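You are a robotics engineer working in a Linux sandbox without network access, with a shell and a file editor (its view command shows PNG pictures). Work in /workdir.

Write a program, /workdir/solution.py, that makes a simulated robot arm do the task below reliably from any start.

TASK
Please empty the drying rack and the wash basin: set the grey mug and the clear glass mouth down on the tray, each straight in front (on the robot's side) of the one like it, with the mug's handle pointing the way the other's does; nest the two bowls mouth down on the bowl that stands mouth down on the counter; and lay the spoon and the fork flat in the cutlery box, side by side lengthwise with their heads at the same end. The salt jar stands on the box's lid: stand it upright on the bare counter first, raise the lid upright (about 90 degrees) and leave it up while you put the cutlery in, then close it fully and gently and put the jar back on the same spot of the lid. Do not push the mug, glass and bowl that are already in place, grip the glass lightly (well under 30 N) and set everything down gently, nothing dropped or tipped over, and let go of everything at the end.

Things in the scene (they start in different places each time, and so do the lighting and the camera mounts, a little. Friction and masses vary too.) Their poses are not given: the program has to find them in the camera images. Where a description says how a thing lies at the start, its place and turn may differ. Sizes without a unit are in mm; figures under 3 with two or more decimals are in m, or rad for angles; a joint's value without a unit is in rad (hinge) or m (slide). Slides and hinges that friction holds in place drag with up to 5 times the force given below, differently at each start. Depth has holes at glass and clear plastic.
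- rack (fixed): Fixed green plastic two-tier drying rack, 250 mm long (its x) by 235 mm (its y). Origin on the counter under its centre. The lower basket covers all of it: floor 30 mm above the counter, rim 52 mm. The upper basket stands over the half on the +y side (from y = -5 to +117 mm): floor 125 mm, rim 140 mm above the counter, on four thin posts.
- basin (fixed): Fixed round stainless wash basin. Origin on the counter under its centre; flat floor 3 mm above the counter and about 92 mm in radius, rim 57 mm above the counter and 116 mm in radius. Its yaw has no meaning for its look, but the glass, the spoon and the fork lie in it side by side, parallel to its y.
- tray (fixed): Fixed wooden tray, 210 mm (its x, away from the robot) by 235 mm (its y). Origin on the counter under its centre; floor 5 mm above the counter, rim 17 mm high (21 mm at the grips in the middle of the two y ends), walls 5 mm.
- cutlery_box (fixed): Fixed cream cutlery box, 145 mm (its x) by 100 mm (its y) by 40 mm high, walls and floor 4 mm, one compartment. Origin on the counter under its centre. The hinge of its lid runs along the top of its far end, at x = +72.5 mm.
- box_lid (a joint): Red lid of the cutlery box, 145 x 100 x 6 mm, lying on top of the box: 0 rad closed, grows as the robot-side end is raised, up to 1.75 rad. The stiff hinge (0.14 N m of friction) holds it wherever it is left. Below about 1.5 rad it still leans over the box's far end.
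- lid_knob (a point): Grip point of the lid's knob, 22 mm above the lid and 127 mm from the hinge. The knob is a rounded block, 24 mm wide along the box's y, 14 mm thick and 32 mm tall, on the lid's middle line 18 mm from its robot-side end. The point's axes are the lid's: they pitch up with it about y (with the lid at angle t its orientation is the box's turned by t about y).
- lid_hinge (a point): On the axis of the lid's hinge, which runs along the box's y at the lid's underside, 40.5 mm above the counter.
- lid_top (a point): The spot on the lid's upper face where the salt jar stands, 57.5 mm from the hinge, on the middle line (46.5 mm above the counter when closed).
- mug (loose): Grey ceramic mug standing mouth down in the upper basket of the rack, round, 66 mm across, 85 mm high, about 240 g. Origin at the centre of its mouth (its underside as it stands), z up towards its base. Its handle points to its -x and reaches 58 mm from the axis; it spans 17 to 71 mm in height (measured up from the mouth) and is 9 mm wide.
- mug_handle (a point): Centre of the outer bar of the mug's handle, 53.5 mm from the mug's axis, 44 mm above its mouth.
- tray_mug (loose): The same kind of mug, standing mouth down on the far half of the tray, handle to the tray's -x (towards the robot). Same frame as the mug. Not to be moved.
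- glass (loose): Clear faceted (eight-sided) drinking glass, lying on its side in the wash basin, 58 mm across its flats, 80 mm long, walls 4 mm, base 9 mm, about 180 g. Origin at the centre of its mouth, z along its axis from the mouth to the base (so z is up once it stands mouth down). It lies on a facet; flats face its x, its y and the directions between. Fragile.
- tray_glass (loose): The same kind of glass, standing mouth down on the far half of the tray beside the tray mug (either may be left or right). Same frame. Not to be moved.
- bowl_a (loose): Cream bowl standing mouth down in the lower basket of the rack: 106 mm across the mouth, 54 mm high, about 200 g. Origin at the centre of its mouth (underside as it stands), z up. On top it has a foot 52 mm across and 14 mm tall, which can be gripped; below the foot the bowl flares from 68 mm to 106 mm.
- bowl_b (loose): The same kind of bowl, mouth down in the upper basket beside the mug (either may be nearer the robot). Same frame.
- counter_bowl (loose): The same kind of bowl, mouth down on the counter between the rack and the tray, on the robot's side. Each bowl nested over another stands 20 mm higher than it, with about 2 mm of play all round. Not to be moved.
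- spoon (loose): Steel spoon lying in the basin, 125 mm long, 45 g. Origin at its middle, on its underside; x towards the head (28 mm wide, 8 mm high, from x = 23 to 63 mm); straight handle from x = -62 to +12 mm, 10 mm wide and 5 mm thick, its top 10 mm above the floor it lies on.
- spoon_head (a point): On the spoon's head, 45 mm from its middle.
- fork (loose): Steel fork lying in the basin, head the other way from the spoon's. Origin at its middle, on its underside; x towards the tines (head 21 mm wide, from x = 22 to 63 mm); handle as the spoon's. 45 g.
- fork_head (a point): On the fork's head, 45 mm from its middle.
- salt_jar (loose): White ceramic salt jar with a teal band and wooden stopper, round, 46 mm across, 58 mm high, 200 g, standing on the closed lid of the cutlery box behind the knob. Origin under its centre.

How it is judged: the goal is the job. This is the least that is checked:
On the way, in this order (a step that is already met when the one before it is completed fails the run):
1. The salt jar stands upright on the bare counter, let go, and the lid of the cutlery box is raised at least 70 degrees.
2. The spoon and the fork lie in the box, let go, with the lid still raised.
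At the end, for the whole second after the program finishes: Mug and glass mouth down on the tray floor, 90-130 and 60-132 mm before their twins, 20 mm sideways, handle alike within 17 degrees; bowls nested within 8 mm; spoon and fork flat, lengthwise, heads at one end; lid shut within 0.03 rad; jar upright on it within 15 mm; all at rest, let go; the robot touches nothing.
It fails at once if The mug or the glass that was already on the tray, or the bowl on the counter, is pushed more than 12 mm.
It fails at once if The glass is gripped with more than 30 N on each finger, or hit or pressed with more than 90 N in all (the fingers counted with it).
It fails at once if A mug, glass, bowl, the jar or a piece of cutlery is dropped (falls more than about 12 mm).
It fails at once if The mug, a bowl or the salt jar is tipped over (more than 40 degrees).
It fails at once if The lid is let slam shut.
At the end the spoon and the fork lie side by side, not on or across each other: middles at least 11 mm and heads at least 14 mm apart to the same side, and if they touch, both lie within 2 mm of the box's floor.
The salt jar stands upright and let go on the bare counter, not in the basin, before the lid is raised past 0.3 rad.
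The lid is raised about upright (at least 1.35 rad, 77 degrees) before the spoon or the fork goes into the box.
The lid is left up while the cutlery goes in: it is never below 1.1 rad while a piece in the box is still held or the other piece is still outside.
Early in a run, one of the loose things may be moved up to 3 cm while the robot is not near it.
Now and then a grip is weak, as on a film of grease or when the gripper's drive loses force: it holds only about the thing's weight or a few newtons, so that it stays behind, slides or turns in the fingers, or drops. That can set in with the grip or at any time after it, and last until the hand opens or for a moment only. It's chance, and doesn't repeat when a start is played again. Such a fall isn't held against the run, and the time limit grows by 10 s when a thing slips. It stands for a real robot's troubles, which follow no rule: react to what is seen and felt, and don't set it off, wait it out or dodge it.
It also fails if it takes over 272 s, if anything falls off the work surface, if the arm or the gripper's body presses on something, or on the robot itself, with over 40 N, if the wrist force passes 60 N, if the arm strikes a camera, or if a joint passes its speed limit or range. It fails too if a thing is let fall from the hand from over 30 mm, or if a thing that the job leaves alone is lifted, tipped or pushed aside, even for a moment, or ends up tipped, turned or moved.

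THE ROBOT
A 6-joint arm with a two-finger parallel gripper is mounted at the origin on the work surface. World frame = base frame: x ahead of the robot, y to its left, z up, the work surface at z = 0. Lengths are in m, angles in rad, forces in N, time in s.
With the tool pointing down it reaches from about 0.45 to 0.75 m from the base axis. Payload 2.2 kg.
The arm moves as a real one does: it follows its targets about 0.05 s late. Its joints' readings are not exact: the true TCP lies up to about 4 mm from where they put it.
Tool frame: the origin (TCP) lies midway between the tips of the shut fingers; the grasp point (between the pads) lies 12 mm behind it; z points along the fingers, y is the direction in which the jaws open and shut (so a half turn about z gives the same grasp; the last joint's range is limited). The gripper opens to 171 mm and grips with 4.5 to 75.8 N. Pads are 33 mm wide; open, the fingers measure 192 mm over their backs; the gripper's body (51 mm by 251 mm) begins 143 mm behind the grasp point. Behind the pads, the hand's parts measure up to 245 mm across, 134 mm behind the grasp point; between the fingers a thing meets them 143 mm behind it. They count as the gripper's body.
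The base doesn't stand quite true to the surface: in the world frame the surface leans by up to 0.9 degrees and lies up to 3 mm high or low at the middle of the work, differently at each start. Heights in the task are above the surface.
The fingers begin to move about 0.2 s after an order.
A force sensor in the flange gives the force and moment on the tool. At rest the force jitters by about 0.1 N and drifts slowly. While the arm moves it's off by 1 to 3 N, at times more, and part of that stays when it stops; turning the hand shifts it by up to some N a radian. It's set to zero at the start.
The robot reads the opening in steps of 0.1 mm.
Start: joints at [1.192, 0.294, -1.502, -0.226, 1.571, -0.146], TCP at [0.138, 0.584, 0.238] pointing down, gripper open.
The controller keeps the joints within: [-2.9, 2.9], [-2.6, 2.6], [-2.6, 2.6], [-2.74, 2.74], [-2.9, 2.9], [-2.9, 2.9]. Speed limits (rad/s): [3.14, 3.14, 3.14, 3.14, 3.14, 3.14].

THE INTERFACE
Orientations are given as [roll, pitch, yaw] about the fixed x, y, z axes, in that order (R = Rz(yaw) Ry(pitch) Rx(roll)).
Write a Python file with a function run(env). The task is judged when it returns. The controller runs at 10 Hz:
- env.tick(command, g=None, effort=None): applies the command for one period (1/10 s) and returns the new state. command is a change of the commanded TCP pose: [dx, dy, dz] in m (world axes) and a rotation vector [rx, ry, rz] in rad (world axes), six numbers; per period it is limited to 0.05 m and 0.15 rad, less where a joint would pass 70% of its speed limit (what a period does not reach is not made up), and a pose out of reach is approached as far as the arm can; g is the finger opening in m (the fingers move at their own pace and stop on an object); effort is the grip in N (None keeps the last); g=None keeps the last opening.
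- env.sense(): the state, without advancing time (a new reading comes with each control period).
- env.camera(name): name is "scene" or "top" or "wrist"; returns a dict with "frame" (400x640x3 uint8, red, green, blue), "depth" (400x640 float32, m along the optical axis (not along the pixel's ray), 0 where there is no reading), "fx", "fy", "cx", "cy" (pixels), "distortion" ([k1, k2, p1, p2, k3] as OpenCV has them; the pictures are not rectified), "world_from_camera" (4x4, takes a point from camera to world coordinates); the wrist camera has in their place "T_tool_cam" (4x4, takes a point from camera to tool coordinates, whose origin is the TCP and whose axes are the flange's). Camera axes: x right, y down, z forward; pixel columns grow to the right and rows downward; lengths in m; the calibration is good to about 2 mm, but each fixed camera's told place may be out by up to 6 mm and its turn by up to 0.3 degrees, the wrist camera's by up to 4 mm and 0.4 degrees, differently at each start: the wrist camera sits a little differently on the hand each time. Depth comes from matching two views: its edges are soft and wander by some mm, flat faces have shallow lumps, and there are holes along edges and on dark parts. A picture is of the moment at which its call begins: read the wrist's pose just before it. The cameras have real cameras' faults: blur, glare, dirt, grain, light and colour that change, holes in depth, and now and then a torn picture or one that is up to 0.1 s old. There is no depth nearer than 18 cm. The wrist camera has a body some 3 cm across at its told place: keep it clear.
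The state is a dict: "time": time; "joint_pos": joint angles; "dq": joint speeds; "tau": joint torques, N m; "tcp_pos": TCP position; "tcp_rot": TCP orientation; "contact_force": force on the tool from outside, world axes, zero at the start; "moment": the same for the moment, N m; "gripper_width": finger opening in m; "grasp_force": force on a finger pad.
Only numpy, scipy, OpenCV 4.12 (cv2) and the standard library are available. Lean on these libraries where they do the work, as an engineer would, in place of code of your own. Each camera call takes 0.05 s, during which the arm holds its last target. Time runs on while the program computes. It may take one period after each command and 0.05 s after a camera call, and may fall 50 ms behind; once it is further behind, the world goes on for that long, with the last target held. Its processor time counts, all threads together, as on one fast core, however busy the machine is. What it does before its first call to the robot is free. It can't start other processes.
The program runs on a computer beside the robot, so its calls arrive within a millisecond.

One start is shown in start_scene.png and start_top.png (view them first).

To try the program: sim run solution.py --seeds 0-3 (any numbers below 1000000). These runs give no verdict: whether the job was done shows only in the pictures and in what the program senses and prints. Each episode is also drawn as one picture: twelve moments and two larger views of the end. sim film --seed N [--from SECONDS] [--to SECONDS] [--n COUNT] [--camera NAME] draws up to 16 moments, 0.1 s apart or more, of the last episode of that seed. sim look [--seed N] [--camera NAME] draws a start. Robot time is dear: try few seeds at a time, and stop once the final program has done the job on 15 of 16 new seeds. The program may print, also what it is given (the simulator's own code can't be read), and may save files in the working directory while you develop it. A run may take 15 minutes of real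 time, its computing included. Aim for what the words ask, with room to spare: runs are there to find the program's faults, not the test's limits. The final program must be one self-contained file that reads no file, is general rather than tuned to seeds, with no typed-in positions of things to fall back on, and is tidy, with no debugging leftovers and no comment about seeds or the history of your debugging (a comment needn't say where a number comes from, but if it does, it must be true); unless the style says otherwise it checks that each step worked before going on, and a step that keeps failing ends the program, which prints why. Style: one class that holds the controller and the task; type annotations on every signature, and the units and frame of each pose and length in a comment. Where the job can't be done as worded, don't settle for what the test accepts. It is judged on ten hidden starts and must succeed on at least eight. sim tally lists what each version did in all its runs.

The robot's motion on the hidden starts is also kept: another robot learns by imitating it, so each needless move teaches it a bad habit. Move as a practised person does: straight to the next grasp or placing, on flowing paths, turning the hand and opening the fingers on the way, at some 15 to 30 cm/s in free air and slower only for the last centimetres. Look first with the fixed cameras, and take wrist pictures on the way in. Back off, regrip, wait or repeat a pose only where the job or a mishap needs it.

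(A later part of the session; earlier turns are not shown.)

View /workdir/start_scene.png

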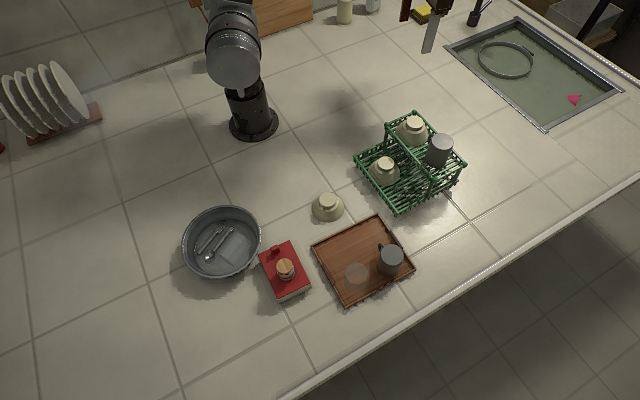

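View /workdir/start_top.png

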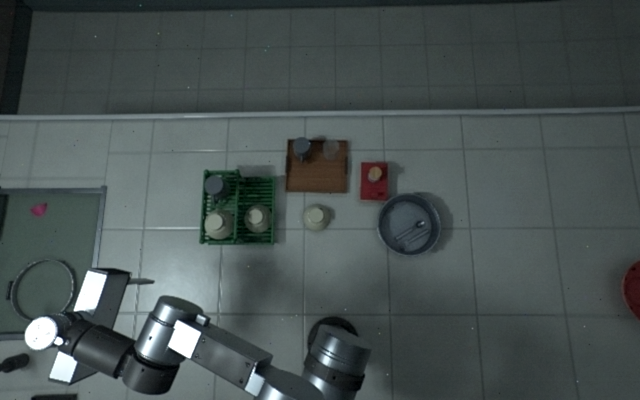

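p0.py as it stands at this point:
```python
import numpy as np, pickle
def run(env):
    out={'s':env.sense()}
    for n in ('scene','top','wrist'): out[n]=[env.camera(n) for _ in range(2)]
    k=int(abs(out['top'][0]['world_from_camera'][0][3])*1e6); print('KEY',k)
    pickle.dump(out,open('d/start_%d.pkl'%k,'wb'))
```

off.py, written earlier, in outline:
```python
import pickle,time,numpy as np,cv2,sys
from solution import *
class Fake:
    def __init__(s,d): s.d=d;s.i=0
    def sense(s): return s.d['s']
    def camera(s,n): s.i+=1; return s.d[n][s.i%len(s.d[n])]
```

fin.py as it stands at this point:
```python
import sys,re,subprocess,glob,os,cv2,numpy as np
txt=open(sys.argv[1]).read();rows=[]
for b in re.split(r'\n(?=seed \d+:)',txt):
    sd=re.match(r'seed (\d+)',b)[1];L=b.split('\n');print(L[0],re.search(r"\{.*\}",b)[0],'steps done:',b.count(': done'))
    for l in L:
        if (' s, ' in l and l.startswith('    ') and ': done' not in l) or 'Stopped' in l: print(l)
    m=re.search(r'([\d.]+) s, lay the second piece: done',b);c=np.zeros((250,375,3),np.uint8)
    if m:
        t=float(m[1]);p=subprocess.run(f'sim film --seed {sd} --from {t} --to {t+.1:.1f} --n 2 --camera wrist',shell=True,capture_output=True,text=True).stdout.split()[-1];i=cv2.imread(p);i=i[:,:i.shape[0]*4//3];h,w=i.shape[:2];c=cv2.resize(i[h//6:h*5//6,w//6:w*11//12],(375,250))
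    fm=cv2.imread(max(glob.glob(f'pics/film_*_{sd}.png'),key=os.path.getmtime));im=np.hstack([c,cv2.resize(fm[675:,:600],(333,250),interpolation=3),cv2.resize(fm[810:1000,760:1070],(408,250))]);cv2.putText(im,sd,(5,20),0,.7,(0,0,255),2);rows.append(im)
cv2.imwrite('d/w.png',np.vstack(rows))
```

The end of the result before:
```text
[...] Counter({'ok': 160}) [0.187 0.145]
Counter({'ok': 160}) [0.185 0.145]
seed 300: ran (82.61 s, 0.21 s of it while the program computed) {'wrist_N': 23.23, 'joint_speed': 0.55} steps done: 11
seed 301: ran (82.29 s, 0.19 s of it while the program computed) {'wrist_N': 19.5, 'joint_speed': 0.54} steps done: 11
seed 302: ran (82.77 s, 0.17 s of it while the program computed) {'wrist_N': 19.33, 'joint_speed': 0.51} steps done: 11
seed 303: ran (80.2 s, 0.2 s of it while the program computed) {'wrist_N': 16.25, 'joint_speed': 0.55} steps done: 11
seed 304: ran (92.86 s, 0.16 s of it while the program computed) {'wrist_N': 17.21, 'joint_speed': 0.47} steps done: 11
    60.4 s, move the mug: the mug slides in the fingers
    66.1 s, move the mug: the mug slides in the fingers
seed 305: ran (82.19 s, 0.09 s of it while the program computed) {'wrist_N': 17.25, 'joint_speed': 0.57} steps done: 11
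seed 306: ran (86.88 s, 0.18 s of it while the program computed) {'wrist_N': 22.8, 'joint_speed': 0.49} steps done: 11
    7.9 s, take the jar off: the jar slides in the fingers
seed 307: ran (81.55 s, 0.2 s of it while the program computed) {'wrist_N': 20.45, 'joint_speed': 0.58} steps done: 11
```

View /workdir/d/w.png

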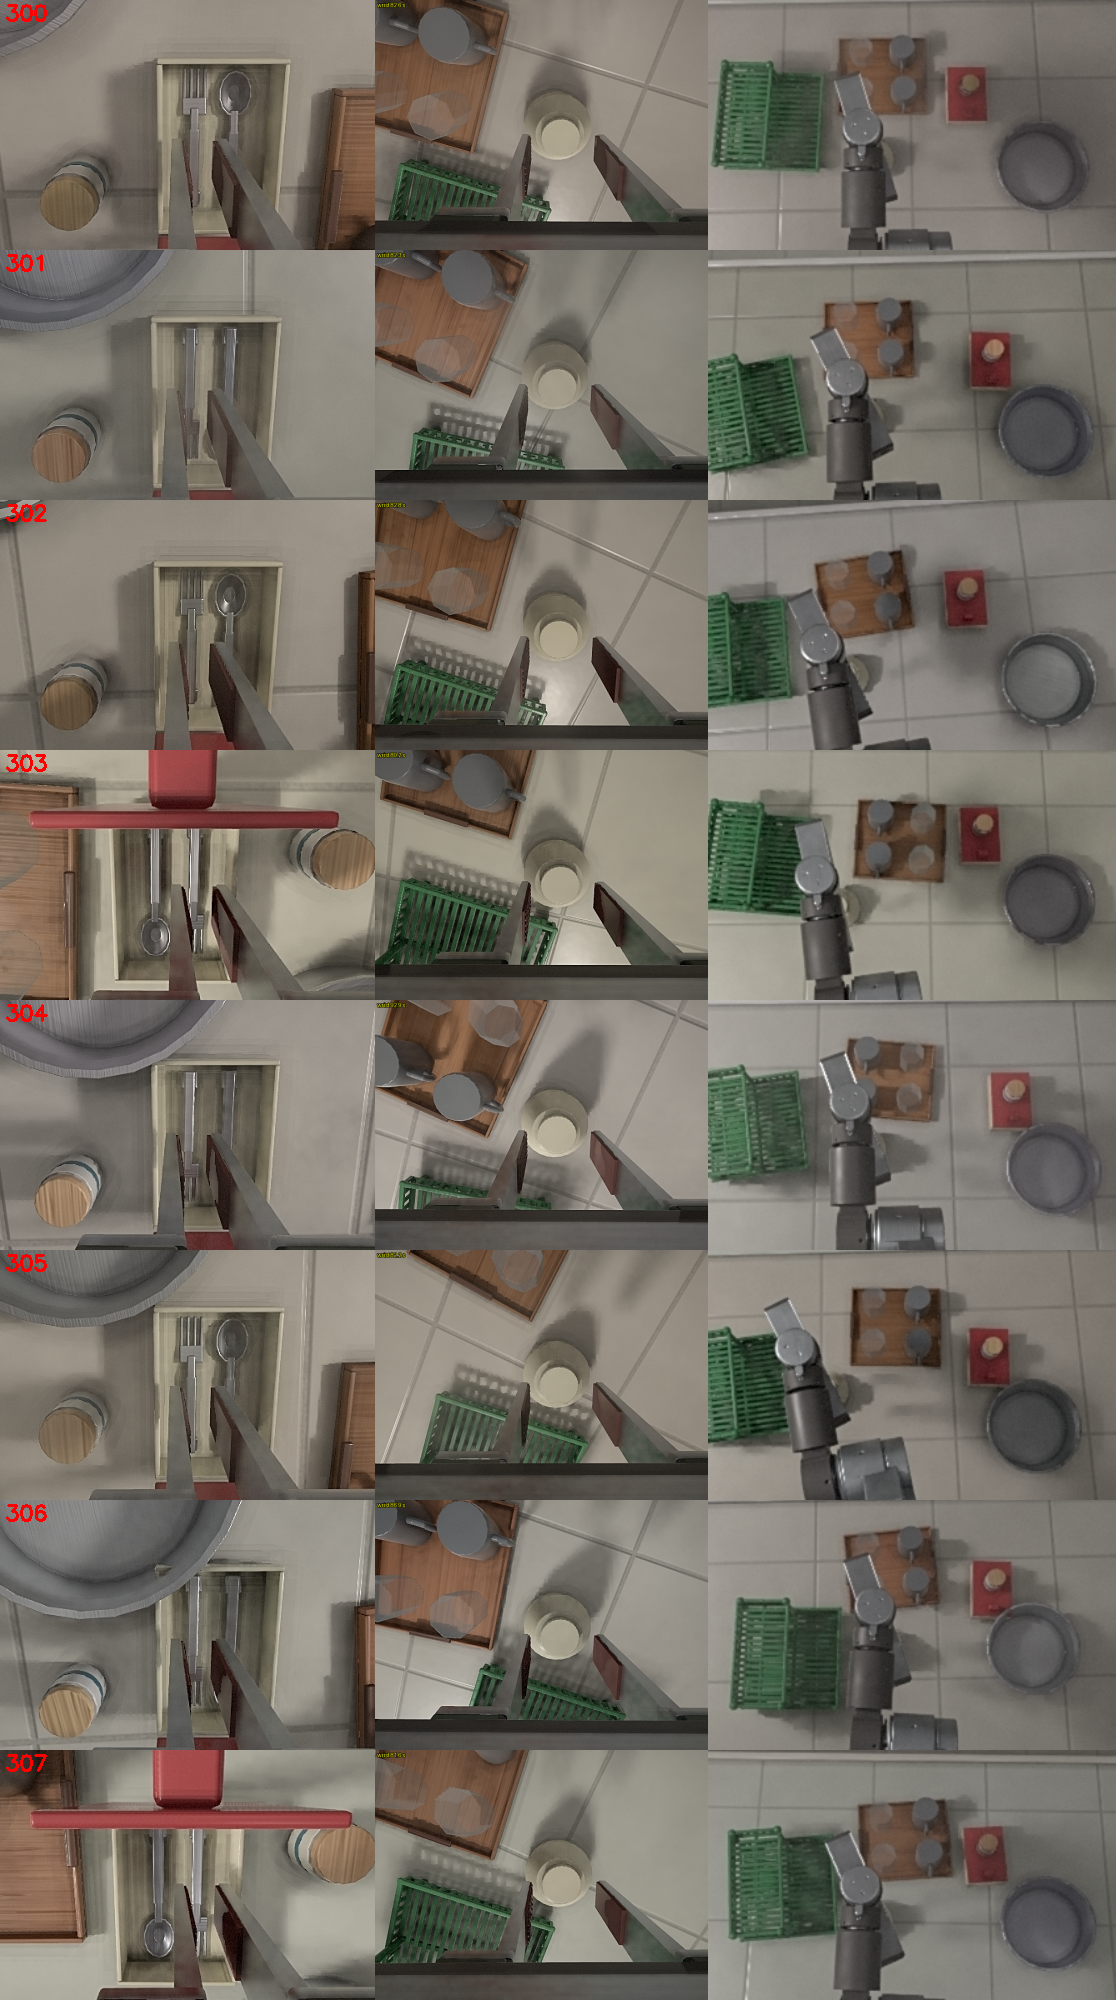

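```bash
cd /workdir; grep -A12 'seed 306:' d/f1.txt | grep piece; t=$(grep -A12 'seed 306:' d/f1.txt | awk '/second piece/{print $1}'); p=$(sim film --seed 306 --from $(python3 -c "print($t-2.9)") --to $(python3 -c "print($t-1.4)") --n 6 --camera wrist | awk '{print $NF}'); cp $p d/w.png; sim run p0.py --seeds 306 | awk '/^seed/{s=$2+0} /KEY/{print "mv d/start_"$2".pkl d/s"s".pkl"}' | sh; python3 - <<'E'
from off import *
o=[]
for sd in [*range(20),207,306]:
    T=load(sd).things;c=to_local(T['box'],T['basin'][:3])[:2];o.append((round(np.linalg.norm(c-[-.0625,-.0275])*1e3-116),sd,(c*1e3).round().tolist()))
print(sorted(o)[:8])
E
```

View /workdir/d/w.png

```text
    38.3 s, lay the first piece: done
    46.5 s, lay the second piece: done
[(2, 306, [-153.0, -104.0]), (7, 0, [-165.0, -96.0]), (16, 8, [-158.0, -119.0]), (23, 9, [-165.0, -122.0]), (24, 7, [-175.0, -111.0]), (26, 13, [-177.0, -112.0]), (31, 2, [-172.0, -126.0]), (31, 6, [-144.0, -150.0])]
```

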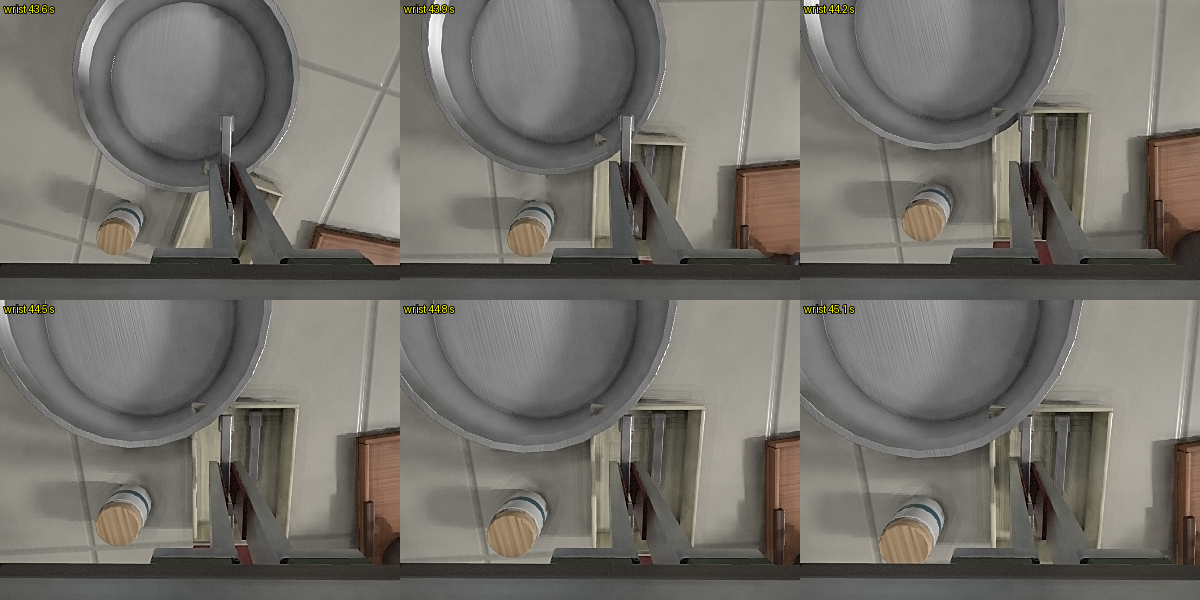

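```bash
cd /workdir; grep -n "def " solution.py | sed -n 1,200p; sim tally | tail -30
```

```bash
cd /workdir; awk '/def piece_way/,/def close_lid/' solution.py | head -220
```

```text
59:def wrap(angle: Any) -> Any:
64:def heading(yaw: float) -> Array:
69:def from_local(place: Array, points: Any) -> Array:
74:def to_local(place: Array, points: Array) -> Array:
79:def make_pose(point: Array, yaw: float, tilt: float = 0.0, lean: float = 0.0) -> Array:
84:def shifted(pose: Array, offset: Array) -> Array:
89:def attitude(poses: Array) -> Array:
96:def ring(radius: float, z: float, count: int = 16) -> Array:
102:def glass_corners(place: Array) -> Array:
108:def robust_solve(matrix: Array, values: Array, scale: float, start: Array) -> Array:
117:def fit_plane(points: Array, about: Array, scale: float) -> Array:
124:def levelling(plane: Array) -> Array:
132:def height_grid(points: Array, middle: Array, half: float, cell: float) -> Array:
143:def offsets(half: float, cell: float) -> Array:
150:def match_bar(image: Array, cell: float, size: Sequence[float], bias: Array) -> tuple[float, tuple, float]:
168:    def __init__(self, env: Any) -> None:
202:    def in_base(self, poses: Array) -> tuple[Array, Array]:
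207:    def joints(self, poses: Array) -> tuple[Array, Array]:
226:    def unwound(self, poses: Array) -> Array:
233:    def knob_point(self, angle: float) -> Array:
239:    def obstacle_map(self, margin: float, without: Optional[str]) -> Array:
270:    def hand_outline(opening: float) -> Array:
279:    def wrist_outline(self, poses: Array) -> Array:
290:    def headroom(self, poses: Array, outline: Array, heights: Array) -> tuple[Array, Array]:
298:    def arch(self, start: Array, goal: Array, outline: Array, heights: Array, back: Array = UP,
325:    def tool_transform(self) -> Array:
332:    def tick(self, pose: Optional[Array] = None) -> None:
345:    def timed(self, path: Array, speed: Any, end_speed: float) -> Array:
366:    def force(self) -> Array:
370:    def lift_to(self, goal: Array, end_speed: float = 0.11) -> None:
375:    def rise(self, height: float) -> None:
379:    def route(self, goal: Array, back: Array = UP) -> Array:
389:    def travel(self, goal: Array, back: Array = UP, end_speed: float = CREEP) -> None:
394:    def curve_in(self, goal: Array, end_speed: float) -> None:
401:    def descend(self, goal: Array, speed: float, end_speed: float = 0.0) -> bool:
419:    def touch_down(self, lowest: float) -> None:
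432:    def set_down(self, goal: Array, speed: float = LIFT, beyond: float = 0.022) -> None:
437:    def put_back(self, goal: Array, complaint: str) -> None:
445:    def grip(self, name: str, width: float, effort: float, outline: Array) -> None:
463:    def let_go(self, opening: float) -> None:
475:    def view(self, name: str, pictures: int = 1) -> View:
503:    def moved(view: View, transform: Array) -> View:
508:    def project(view: View, points: Array) -> Array:
514:    def sample(self, view: View, image: Array, points: Array) -> Array:
519:    def points_near(view: View, middle: Array, half: float, mask: Any = True) -> Array:
527:    def tints(view: View) -> tuple[Array, Array]:
534:    def look(self, find: Finder, name: str) -> Array:
549:    def confirm(self, find: Finder, complaint: str) -> Array:
560:    def find_round(self, name: str, near: Array, reach: float, slack: float, view: View) -> Optional[Array]:
613:    def find_handle(mug: Array, points: Array) -> Optional[float]:
624:    def find_patch(self, views: Sequence[View], masks: Sequence[Array], name: str) -> Array:
636:    def fit_slab(self, place: Array, size: Sequence[float], levels: Sequence[float], view: View) -> Optional[Array]:
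653:    def find_box(self, view: View) -> Optional[Array]:
663:    def find_lid_angle(self, view: View) -> Optional[Array]:
675:    def hole_grid(self, view: View, middle: Array, half: float) -> tuple[Array, Array]:
680:    def find_standing_glass(self, views: Sequence[View], near: Array, reach: float) -> Optional[Array]:
691:    def fit_lying_glass(self, place: Array, view: View) -> tuple[Array, float]:
702:        def misfit(fix: Array) -> Array:
707:        def slopes(fix: Array) -> Array:
715:    def find_glass_close(self, guess: Array, view: View) -> Optional[Array]:
725:    def mouth_evidence(self, place: Array, view: View) -> float:
739:    def find_lying_glass(self, views: Sequence[View], near: Array, reach: float) -> Optional[Array]:
763:    def find_piece(self, near: Array, reach: float, view: View) -> Optional[Array]:
809:    def fixed_views(self) -> list[View]:
813:    def spot_round(self, name: str, views: Sequence[View], near: Array, reach: float,
825:    def note(self, name: str, place: Optional[Array]) -> Array:
832:    def calibrate_wrist(self) -> None:
846:    def survey(self) -> None:
898:    def find_again(self, name: str, view: View) -> Optional[Array]:
906:    def recheck(self, *names: str) -> None:
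916:    def tray_spot(self, twin: str) -> Array:
923:    def bare_spot(self) -> Array:
936:    def cheapest(self, picks: Array, puts: Array) -> int:
942:    def half_turn(self, pick: Array, put: Array) -> float:
948:    def pick_round(self, name: str, yaw_for: Callable[[Array], float], depth: float, lift: float,
981:    def feel_slide(self) -> float:
991:    def above(self, seat: Array, yaw: float, gap: float) -> Array:
996:    def carry(self, goal: Array, landmark: str) -> None:
1019:    def put_round(self, seat: Array, yaw: float) -> None:
1032:    def nest_bowl(self, name: str, onto: str) -> None:
1034:        def yaw_for(_: Array) -> float:
1044:    def move_mug(self) -> None:
1049:        def yaw_for(mug: Array) -> float:
1062:    def measure_box(self) -> None:
1073:    def move_jar(self, to_lid: bool) -> None:
1075:        def yaw_for(jar: Array) -> float:
1090:    def glass_grasp(point: Array, lean: float, tilt: float, turn: float) -> Array:
1097:    def glass_grip(tilt: float) -> float:
1102:    def glass_pick_pose(self, tilt: float, turn: float, ease: float = 0.0) -> Array:
1109:    def glass_put_pose(self, seat: Array, tilt: float, turn: float, lean: float) -> Array:
1114:    def glass_stops(self, tilt: float, turn: float, ease: float) -> Array:
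1122:    def basin_room(self, poses: Array, opening: float) -> Array:
1130:    def plan_glass(self, seat: Array) -> Optional[tuple[float, ...]]:
1161:    def pick_glass(self, tilt: float, turn: float, ease: float) -> None:
1181:    def put_glass(self, goal: Array, gap: float) -> None:
1188:    def turn_glass_round(self) -> None:
1190:        def laid_again(swing: float, turn: float) -> Array:
1211:    def glass_on(self, seat: Array) -> Optional[bool]:
1221:    def move_glass(self) -> None:
1228:    def turn_glass_over(self) -> None:
1250:    def swing_lid(self, goal: float) -> None:
1252:        def knob_pose(angle: float) -> Array:
1288:    def piece_level(self) -> bool:
1295:    def check_piece(self, place: Array, view: View) -> Optional[Array]:
1301:    def piece_way(self, piece: Array) -> tuple[float, float]:
1309:    def piece_hold(self, piece: Array) -> tuple[float, float, float]:
1319:    def pick_piece(self) -> None:
1338:    def fell_into_place(self, piece: Array) -> bool:
1349:    def move_piece(self) -> None:
1373:    def recover(self) -> None:
1394:    def work(self) -> None:
1424:def run(env: Any) -> None:
versions 1-4: 24 runs
version 5, dev.py: 1 runs, on seeds 3; peak wrist force 9 N, highest fall 0 mm, largest shift of a thing to be left alone 0 mm
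version 6, dev.py: 1 runs, on seeds 3; peak wrist force 18 N, highest fall 0 mm, largest shift of a thing to be left alone 0 mm
version 7, dev.py: 4 runs, on seeds 0-2,14; peak wrist force 24 N, highest fall 5 mm, largest shift of a thing to be left alone 0 mm
version 8, dev.py: 4 runs, on seeds 1-2,8,18; peak wrist force 36 N, highest fall 0 mm, largest shift of a thing to be left alone 0 mm
version 9, dev.py: 8 runs, on seeds 20-27; peak wrist force 62 N, highest fall 0 mm, largest shift of a thing to be left alone 0 mm
version 10, dev.py: 4 runs, on seeds 0,19,22,25; peak wrist force 26 N, highest fall 0 mm, largest shift of a thing to be left alone 0 mm
version 11, dev.py: 1 runs, on seeds 17; peak wrist force 6 N, highest fall 0 mm, largest shift of a thing to be left alone 0 mm
version 12, dev.py: 3 runs, on seeds 3-5; peak wrist force 66 N, highest fall 91 mm, largest shift of a thing to be left alone 0 mm
version 13, dev.py: 3 runs, on seeds 3-5; peak wrist force 42 N, highest fall 101 mm, largest shift of a thing to be left alone 16 mm
version 14, dev.py: 8 runs, on seeds 100-107; peak wrist force 26 N, highest fall 0 mm, largest shift of a thing to be left alone 0 mm
version 15, solution.py: 8 runs, on seeds 200-207; peak wrist force 28 N, highest fall 42 mm, largest shift of a thing to be left alone 0 mm
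version 16, solution.py as it stands: 8 runs, on seeds 300-307; peak wrist force 23 N, highest fall 0 mm, largest shift of a thing to be left alone 0 mm
```

```text
    def piece_way(self, piece: Array) -> tuple[float, float]:
        """The hand's turn from the heading of the piece at a place, and the heading for its head in the box (rad)."""
        box = self.things["box"]
        heads = (self.head_yaw,) if self.laid else (box[3], box[3] + np.pi)
        ways = [(turn, head) for turn in (0.0, np.pi) for head in heads]
        return ways[self.cheapest(np.array([make_pose(piece, piece[3] + turn) for turn, _ in ways]),
                                  np.array([make_pose(box, head + turn) for turn, head in ways]))]

    def piece_hold(self, piece: Array) -> tuple[float, float, float]:
        """Where the TCP goes (x, y in the piece's frame) and the opening (m), so that the fingers miss all walls."""
        x, y, z = to_local(piece, self.points_near(self.wrist_view, piece, 0.07)).T
        for opening, aside in ((0.024, 0.0), (0.018, 0.0), (0.018, 0.0025), (0.018, -0.0025)):
            for along in (-0.003, -0.016, -0.03):
                under = (abs(x - along) < PAD_HALF + 0.004) & (abs(y - aside) < opening / 2 + FINGER + 0.003)
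                if np.count_nonzero(under & (z > 0.016) & (z < 0.07)) < 8:
                    return along, aside, opening
        raise RuntimeError("there is no room for the fingers beside the cutlery")

    def pick_piece(self) -> None:
        """Take the next piece of cutlery by its handle and lift it."""
        piece = self.next_piece
        self.opening = 0.09
        self.travel(make_pose(piece[:3] + 0.1 * UP, piece[3] + self.piece_way(piece)[0]))
        piece = self.next_piece = self.look(partial(self.find_piece, piece, 0.05), "cutlery")
        if self.first_heading is None:
            self.first_heading = piece[3]
        self.held_turn, self.head_yaw = self.piece_way(piece)
        self.held_along, aside, self.opening = self.piece_hold(piece)
        grasp = make_pose(from_local(piece, [self.held_along, aside, TIP_GAP]), piece[3] + self.held_turn)
        if not self.descend(grasp, LIFT):
            raise RuntimeError("the fingers met something on the way to the cutlery")
        ends = np.sign(ring(1.0, 0.0, 4)) * [0.063, 0.014, 0.0]
        self.grip("piece", 0.010, 18.0, from_local(piece, np.vstack([ends, ends / 2])))
        self.rise(0.03)
        if not any(self.piece_level() for _ in range(2)):
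            self.put_back(shifted(grasp, 0.003 * UP), "the cutlery has turned in the fingers")

    def fell_into_place(self, piece: Array) -> bool:
        """Whether a piece that slipped out lies as wanted: lengthwise in a free half of the box, heads alike."""
        box = self.things["box"]
        x, y, _ = to_local(box, piece[:3])
        head = self.head_yaw if self.laid else piece[3] - wrap(2 * (piece[3] - box[3])) / 2
        apart = all(abs(to_local(box, other[:3])[1] - y) > 0.027 for other in self.laid)
        if abs(x) < 0.012 and 0.012 < abs(y) < 0.04 and abs(wrap(piece[3] - head)) < 0.14 and apart:
            self.head_yaw = head
            return True
        return False

    def move_piece(self) -> None:
        """Lay the next piece of cutlery lengthwise in a free half of the box."""
        box, basin = self.things["box"], self.things["basin"]
        if not self.held:
            if self.lost is not None:
                self.next_piece = self.confirm(partial(self.find_piece, self.lost, 0.12), "the cutlery is not in sight")
                if self.fell_into_place(self.next_piece):
                    self.laid.append(self.next_piece)
                    return
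            elif self.laid:  # look on the side of the basin away from the glass, for a head the other way
                self.next_piece = np.r_[2 * basin[:2] - self.glass_start[:2], basin[2], self.first_heading + np.pi]
            self.pick_piece()
        side = -np.sign(to_local(box, self.laid[0][:3])[1]) if self.laid else 1.0
        place = np.array([*from_local(box, [0.0, 0.017 * side, BOX_FLOOR]), self.head_yaw])
        goal = make_pose(from_local(place, [self.held_along, 0.0, TIP_GAP]), self.head_yaw + self.held_turn)
        self.travel(shifted(goal, 0.068 * UP - 0.024 * heading(box[3])), 0.5 * UP - heading(box[3]), 0.12)
        self.curve_in(shifted(goal, 0.05 * UP), 0.06)  # it comes close to the raised lid only once it is lined up
        self.set_down(goal, 0.06, 0.0005)  # any lower, and the fingertips would drag on the floor as they open
        self.let_go(0.021)
        self.rise(0.05)
        self.laid.append(self.confirm(partial(self.check_piece, place), "the cutlery does not lie flat in the box"))

    # ------------------------------------------------------------------ the job

    def recover(self) -> None:
        """After a mishap, free the fingers and go up far enough to see what lies below."""
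        self.speed = 0.0
        if self.held == "knob":
            self.held = None
        if self.held:
            self.rise(0.04)
            return
        self.lost = self.pose[:3].copy()
        self.let_go(self.opening or self.free_opening)
        nearby = np.linalg.norm(offsets(MAP_HALF, MAP_CELL)[..., :2] + MAP_MIDDLE - self.pose[:2], axis=2) < 0.1
        tallest = float(self.obstacle_map(0.0, None)[nearby].max())
        level = np.clip(tallest + 0.07, 0.13, 0.28)
        if self.pose[2] < tallest + 0.01:
            self.rise(tallest + 0.015 - self.pose[2])
        self.opening = 0.15
        self.lift_to(make_pose(np.r_[self.pose[:2], max(level, self.pose[2])], self.pose[5]), 0.0)
        for _ in range(12):
            if self.state["gripper_width"] < 0.13:
                self.tick()

    def work(self) -> None:
        """Do the steps in order, each with a few tries."""
        steps = [("survey the counter", self.survey),
                 ("take the jar off", partial(self.move_jar, False)),
                 ("move the glass", self.move_glass),
                 ("raise the lid", partial(self.swing_lid, LID_OPEN)),
                 ("lay the first piece", self.move_piece),
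                 ("lay the second piece", self.move_piece),
                 ("close the lid", partial(self.swing_lid, 0.0)),
                 ("put the jar back", partial(self.move_jar, True)),
                 ("move the mug", self.move_mug),
                 ("nest the upper bowl", partial(self.nest_bowl, "upper bowl", "counter bowl")),
                 ("nest the lower bowl", partial(self.nest_bowl, "lower bowl", "upper bowl"))]
        for title, step in steps:
            self.lost = None
            for attempt in range(5):
                try:
                    if attempt and step != self.survey:
                        self.recover()
                    step()
                    print(f"{self.state['time']:.1f} s, {title}: done")
                    break
                except RuntimeError as trouble:
                    print(f"{self.state['time']:.1f} s, {title}: {trouble}")
            else:
                print(f"Stopped: could not {title}.")
                return
        self.lift_to(shifted(self.pose, 0.025 * UP), 0.0)


def run(env: Any) -> None:
    """Do the job."""
    cv2.setNumThreads(1)
    DishRobot(env).work()
```

```bash
cd /workdir; ls d/f*.txt; sim run solution.py --seeds 308-315 > d/f2.txt; python3 fin.py d/f2.txt; sim tally | tail -3
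```

```text
d/f1.txt
seed 308: ran (80.2 s, 0.2 s of it while the program computed) {'wrist_N': 21.55, 'joint_speed': 0.51} steps done: 11
seed 309: ran (81.98 s, 0.18 s of it while the program computed) {'wrist_N': 22.52, 'joint_speed': 0.54} steps done: 11
seed 310: ran (87.43 s, 0.17 s of it while the program computed) {'wrist_N': 22.29, 'joint_speed': 0.54} steps done: 11
    29.0 s, lay the first piece: the piece slipped out of the fingers
seed 311: ran (80.08 s, 0.18 s of it while the program computed) {'wrist_N': 23.09, 'joint_speed': 0.49} steps done: 11
seed 312: ran (83.79 s, 0.19 s of it while the program computed) {'wrist_N': 25.15, 'joint_speed': 0.49} steps done: 11
seed 313: ran (85.91 s, 0.21 s of it while the program computed) {'wrist_N': 18.2, 'joint_speed': 0.57} steps done: 11
seed 314: ran (85.45 s, 0.2 s of it while the program computed) {'wrist_N': 23.24, 'joint_speed': 0.54} steps done: 11
seed 315: ran (87.03 s, 0.23 s of it while the program computed) {'wrist_N': 16.13, 'joint_speed': 0.48} steps done: 11
    50.5 s, put the jar back: the jar slides in the fingers
version 14, dev.py: 8 runs, on seeds 100-107; peak wrist force 26 N, highest fall 0 mm, largest shift of a thing to be left alone 0 mm
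version 15, solution.py: 8 runs, on seeds 200-207; peak wrist force 28 N, highest fall 42 mm, largest shift of a thing to be left alone 0 mm
version 16, solution.py as it stands: 16 runs, on seeds 300-315; peak wrist force 25 N, highest fall 0 mm, largest shift of a thing to be left alone 0 mm
```

View /workdir/d/w.png

```bash
cd /workdir; head -30 d/f2.txt; grep -n -i -E "seed|debug|open\(|np\.save|imwrite" solution.py; sed -n 1,58p solution.py; grep -l "seed 20[0-7]" -r d/*.txt *.txt 2>/dev/null
```

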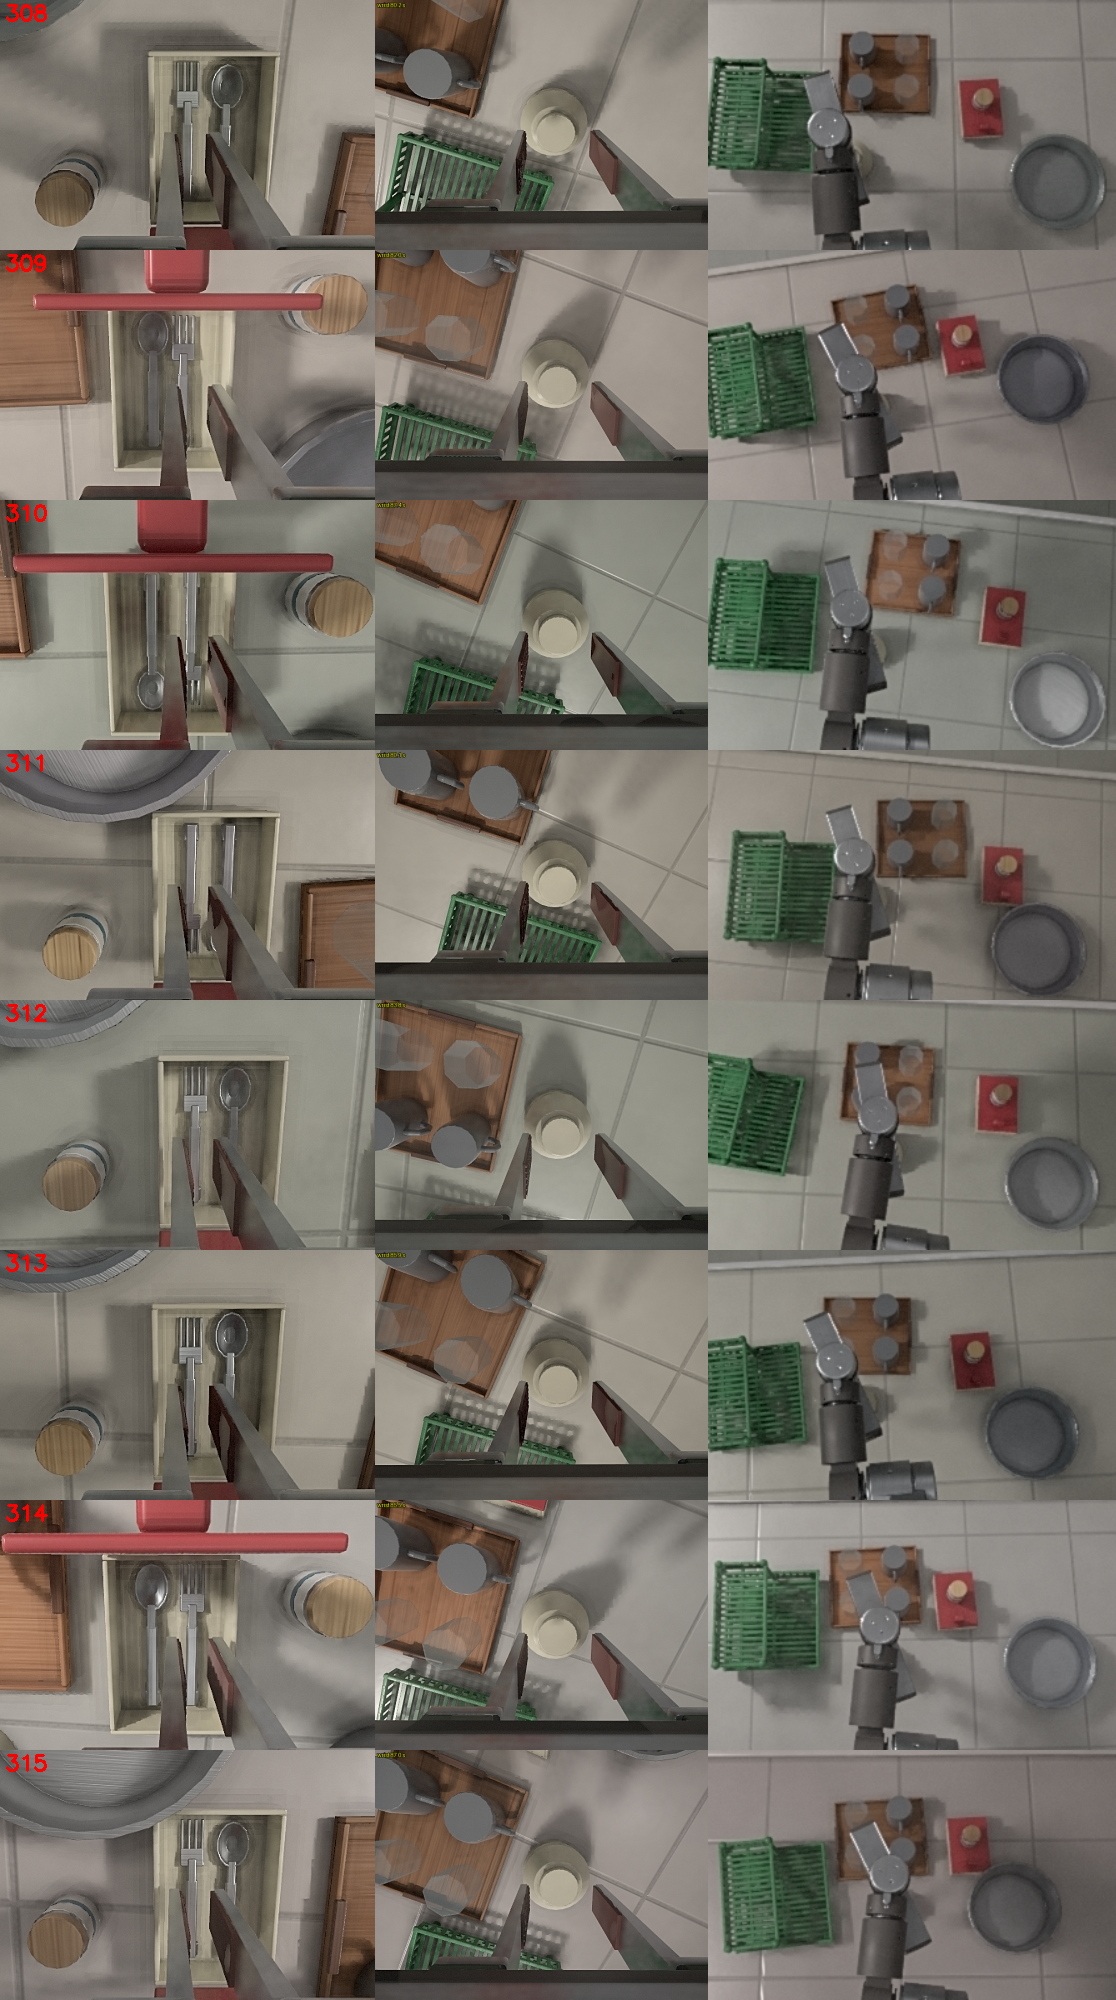

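```text
seed 308: ran (80.2 s, 0.2 s of it while the program computed)
  peaks (forces smoothed over 0.04 s; joint_speed as a share of its limit): {'wrist_N': 21.55, 'joint_speed': 0.51}
  printed:
    0.3 s, survey the counter: done
    9.8 s, take the jar off: done
    18.6 s, move the glass: done
    24.2 s, raise the lid: done
    32.0 s, lay the first piece: done
    40.8 s, lay the second piece: done
    46.9 s, close the lid: done
    53.1 s, put the jar back: done
    62.9 s, move the mug: done
    71.4 s, nest the upper bowl: done
    78.5 s, nest the lower bowl: done
seed 309: ran (81.98 s, 0.18 s of it while the program computed)
  peaks (forces smoothed over 0.04 s; joint_speed as a share of its limit): {'wrist_N': 22.52, 'joint_speed': 0.54}
  printed:
    0.3 s, survey the counter: done
    10.0 s, take the jar off: done
    18.5 s, move the glass: done
    24.1 s, raise the lid: done
    31.8 s, lay the first piece: done
    41.3 s, lay the second piece: done
    47.6 s, close the lid: done
    53.8 s, put the jar back: done
    63.3 s, move the mug: done
    72.4 s, nest the upper bowl: done
    80.2 s, nest the lower bowl: done
seed 310: ran (87.43 s, 0.17 s of it while the program computed)
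  peaks (forces smoothed over 0.04 s; joint_speed as a share of its limit): {'wrist_N': 22.29, 'joint_speed': 0.54}
"""Empty the drying rack and the wash basin.

Units are m, rad, N and s. Unless a comment names another frame, everything is in the COUNTER frame: the
robot's base frame, tipped and shifted so that the counter is its plane z = 0.

    pose   [x, y, z, tx, ty, yaw] of the TCP: the tool points down with its x towards `yaw`, and is then
           tilted by the rotation vector (tx, ty, 0).
    place  [x, y, z, yaw] of a thing. Round things: middle of the top face (a mug's yaw is its handle's).
           Lying glass: its middle, yaw towards its base. Cutlery: middle of its underside, yaw towards its
           head. Rack, basin, tray, box: the origin on the counter.
    view   one camera picture with its calibration, its camera's transform and its point cloud.
"""
from functools import partial
from typing import Any, Callable, Optional, Sequence

import cv2
import numpy as np
from scipy import ndimage
from scipy.optimize import least_squares
from scipy.spatial.transform import Rotation

Array = np.ndarray
View = dict[str, Any]
Finder = Callable[[View], Optional[Array]]

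# Arm and hand (m, along the links; rad).
SHOULDER, UPPER_ARM, FOREARM, SIDE_OFFSET, WRIST_LINK, HAND = 0.31922, 0.31466, 0.28718, 0.08744, 0.22244, 0.31756
JOINT_RANGE = np.array([2.9, 2.6, 2.6, 2.74, 2.9, 2.9])
START_TARGET = np.array([0.138, 0.584, 0.238, 0.0, 0.0, 1.338])  # the controller's first target: pose, base frame
PAD_HALF, FINGER = 0.016, 0.0105  # m: half a finger's width (tool x) and its thickness (tool y)

# Motion.
PERIOD = 0.1  # s
CRUISE, LIFT, CREEP = 0.28, 0.14, 0.03  # m/s
ACCELERATION = 0.55  # m/s^2
JOINT_SPEED = 1.8  # rad/s
TURN_RADIUS = 0.19  # m of path that one rad of turning counts for
STIFFNESS = 6000.0  # N/m of the arm, pressed down
UP = np.array([0.0, 0.0, 1.0])

# Sizes of the things (m, in their own frames).
ROUND = {"mug": (0.033, 0.033, 0.085), "bowl": (0.026, 0.053, 0.054),  # top radius, widest radius, height
         "jar": (0.022, 0.023, 0.058), "glass": (0.031, 0.031, 0.080)}
RACK_SIZE, TRAY_SIZE, BOX_SIZE = (0.250, 0.235), (0.210, 0.235), (0.145, 0.100)
LOWER_BASKET, UPPER_BASKET, TRAY_FLOOR, BASIN_FLOOR, BOX_FLOOR = 0.030, 0.125, 0.005, 0.003, 0.004
HINGE_X, HINGE_Z, LID_TOP, JAR_SPOT_X = 0.0725, 0.0405, 0.0465, 0.015
KNOB_REACH, KNOB_RISE = 0.127, 0.030  # from the hinge to where the knob turns in the pads: along and above the lid
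GLASS_WIDTH, GLASS_LENGTH, NEST_STEP = 0.058, 0.080, 0.020
BASIN_WALL = ((0.0935, 0.102, 0.111, 0.122), (0.003, 0.044, 0.057, 0.057))  # radii, and the heights there
TIP_GAP = 0.003  # between the fingertips and the floor under a spoon or fork
GLASS_OPENING = 0.069  # m: opening of the fingers around the glass
GLASS_HOVER = 0.095  # m back along the fingers from which the glass is looked at
LID_OPEN = 1.58  # rad

# The square of counter that is mapped: middle (m), half its side (m) and cell size (m).
MAP_MIDDLE, MAP_HALF, MAP_CELL = np.array([0.5, 0.0]), 0.7, 0.004
```

```bash
cd /workdir; for f in $(grep -l "seed 20[0-7]:" /tmp/bash_jobs.*/*/stdout 2>/dev/null); do echo == $f; grep -v ": done" $f | head -60; done; python3 -m py_compile solution.py && echo ok
```

```text
ok
```

```bash
cd /workdir; ls -t | head -40; ls -t d | head -30; grep -rl "seed 20[0-7]" . --include=*.txt --include=*.log --include=*.json 2>/dev/null | head; sim tally --help 2>&1 | head
```

```text
__pycache__
pics
d
fin.py
solution.py
dry.py
a12.py
dev.py
a11.py
harness.txt
h.inj
a5.py
ev.py
a10.py
h.bak
rp.py
a9.py
a8.py
a7.py
sh.py
pl.py
ed.py
go.sh
a6.py
task.txt
off.py
p0.py
a4.py
a3.py
a2.py
a1.py
p1.py
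v.py
start_scene.png
start_top.png
w.png
f2.txt
s306.pkl
f1.txt
s207.pkl
out.txt
shots106.pkl
log106.pkl
shots105.pkl
log105.pkl
shots107.pkl
log107.pkl
shots104.pkl
log104.pkl
shots103.pkl
log103.pkl
shots100.pkl
log100.pkl
shots102.pkl
log102.pkl
shots101.pkl
log101.pkl
log5.pkl
log3.pkl
log4.pkl
w2.png
log17.pkl
log19.pkl
log25.pkl
log0.pkl
usage: sim tally [-h] [program]

positional arguments:
  program

options:
  -h, --help  show this help message and exit
```

```bash
cd /workdir; ls pics | grep -E "20[0-7]"
```

```text
film_67_200.png
film_67_201.png
film_67_202.png
film_67_203.png
film_67_204.png
film_67_205.png
film_67_206.png
film_67_207.png
part_2_207.png
```

View /workdir/pics/film_67_207.png

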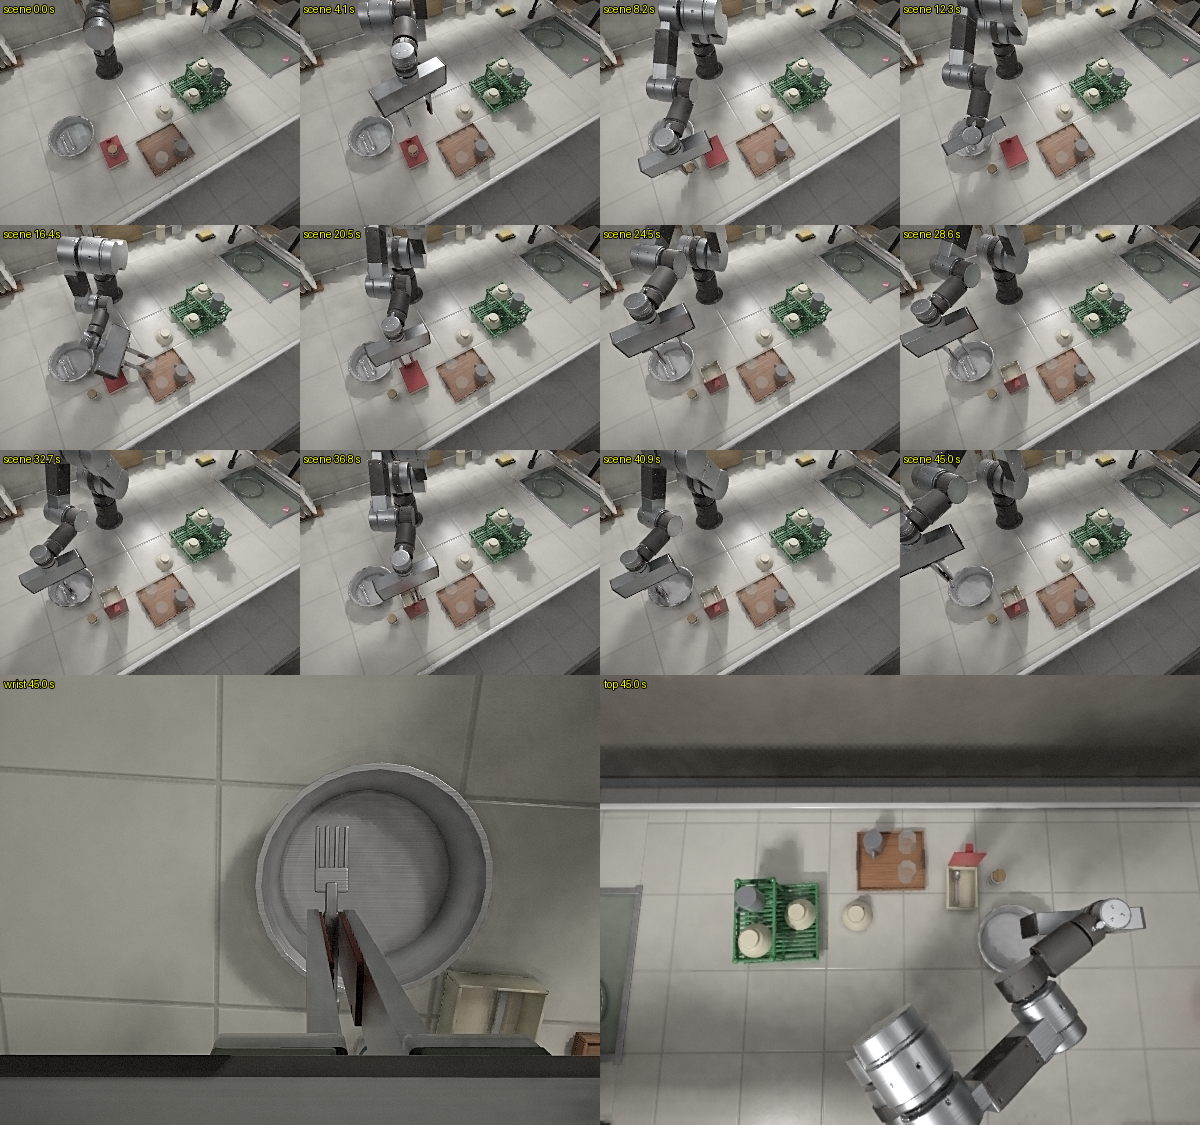

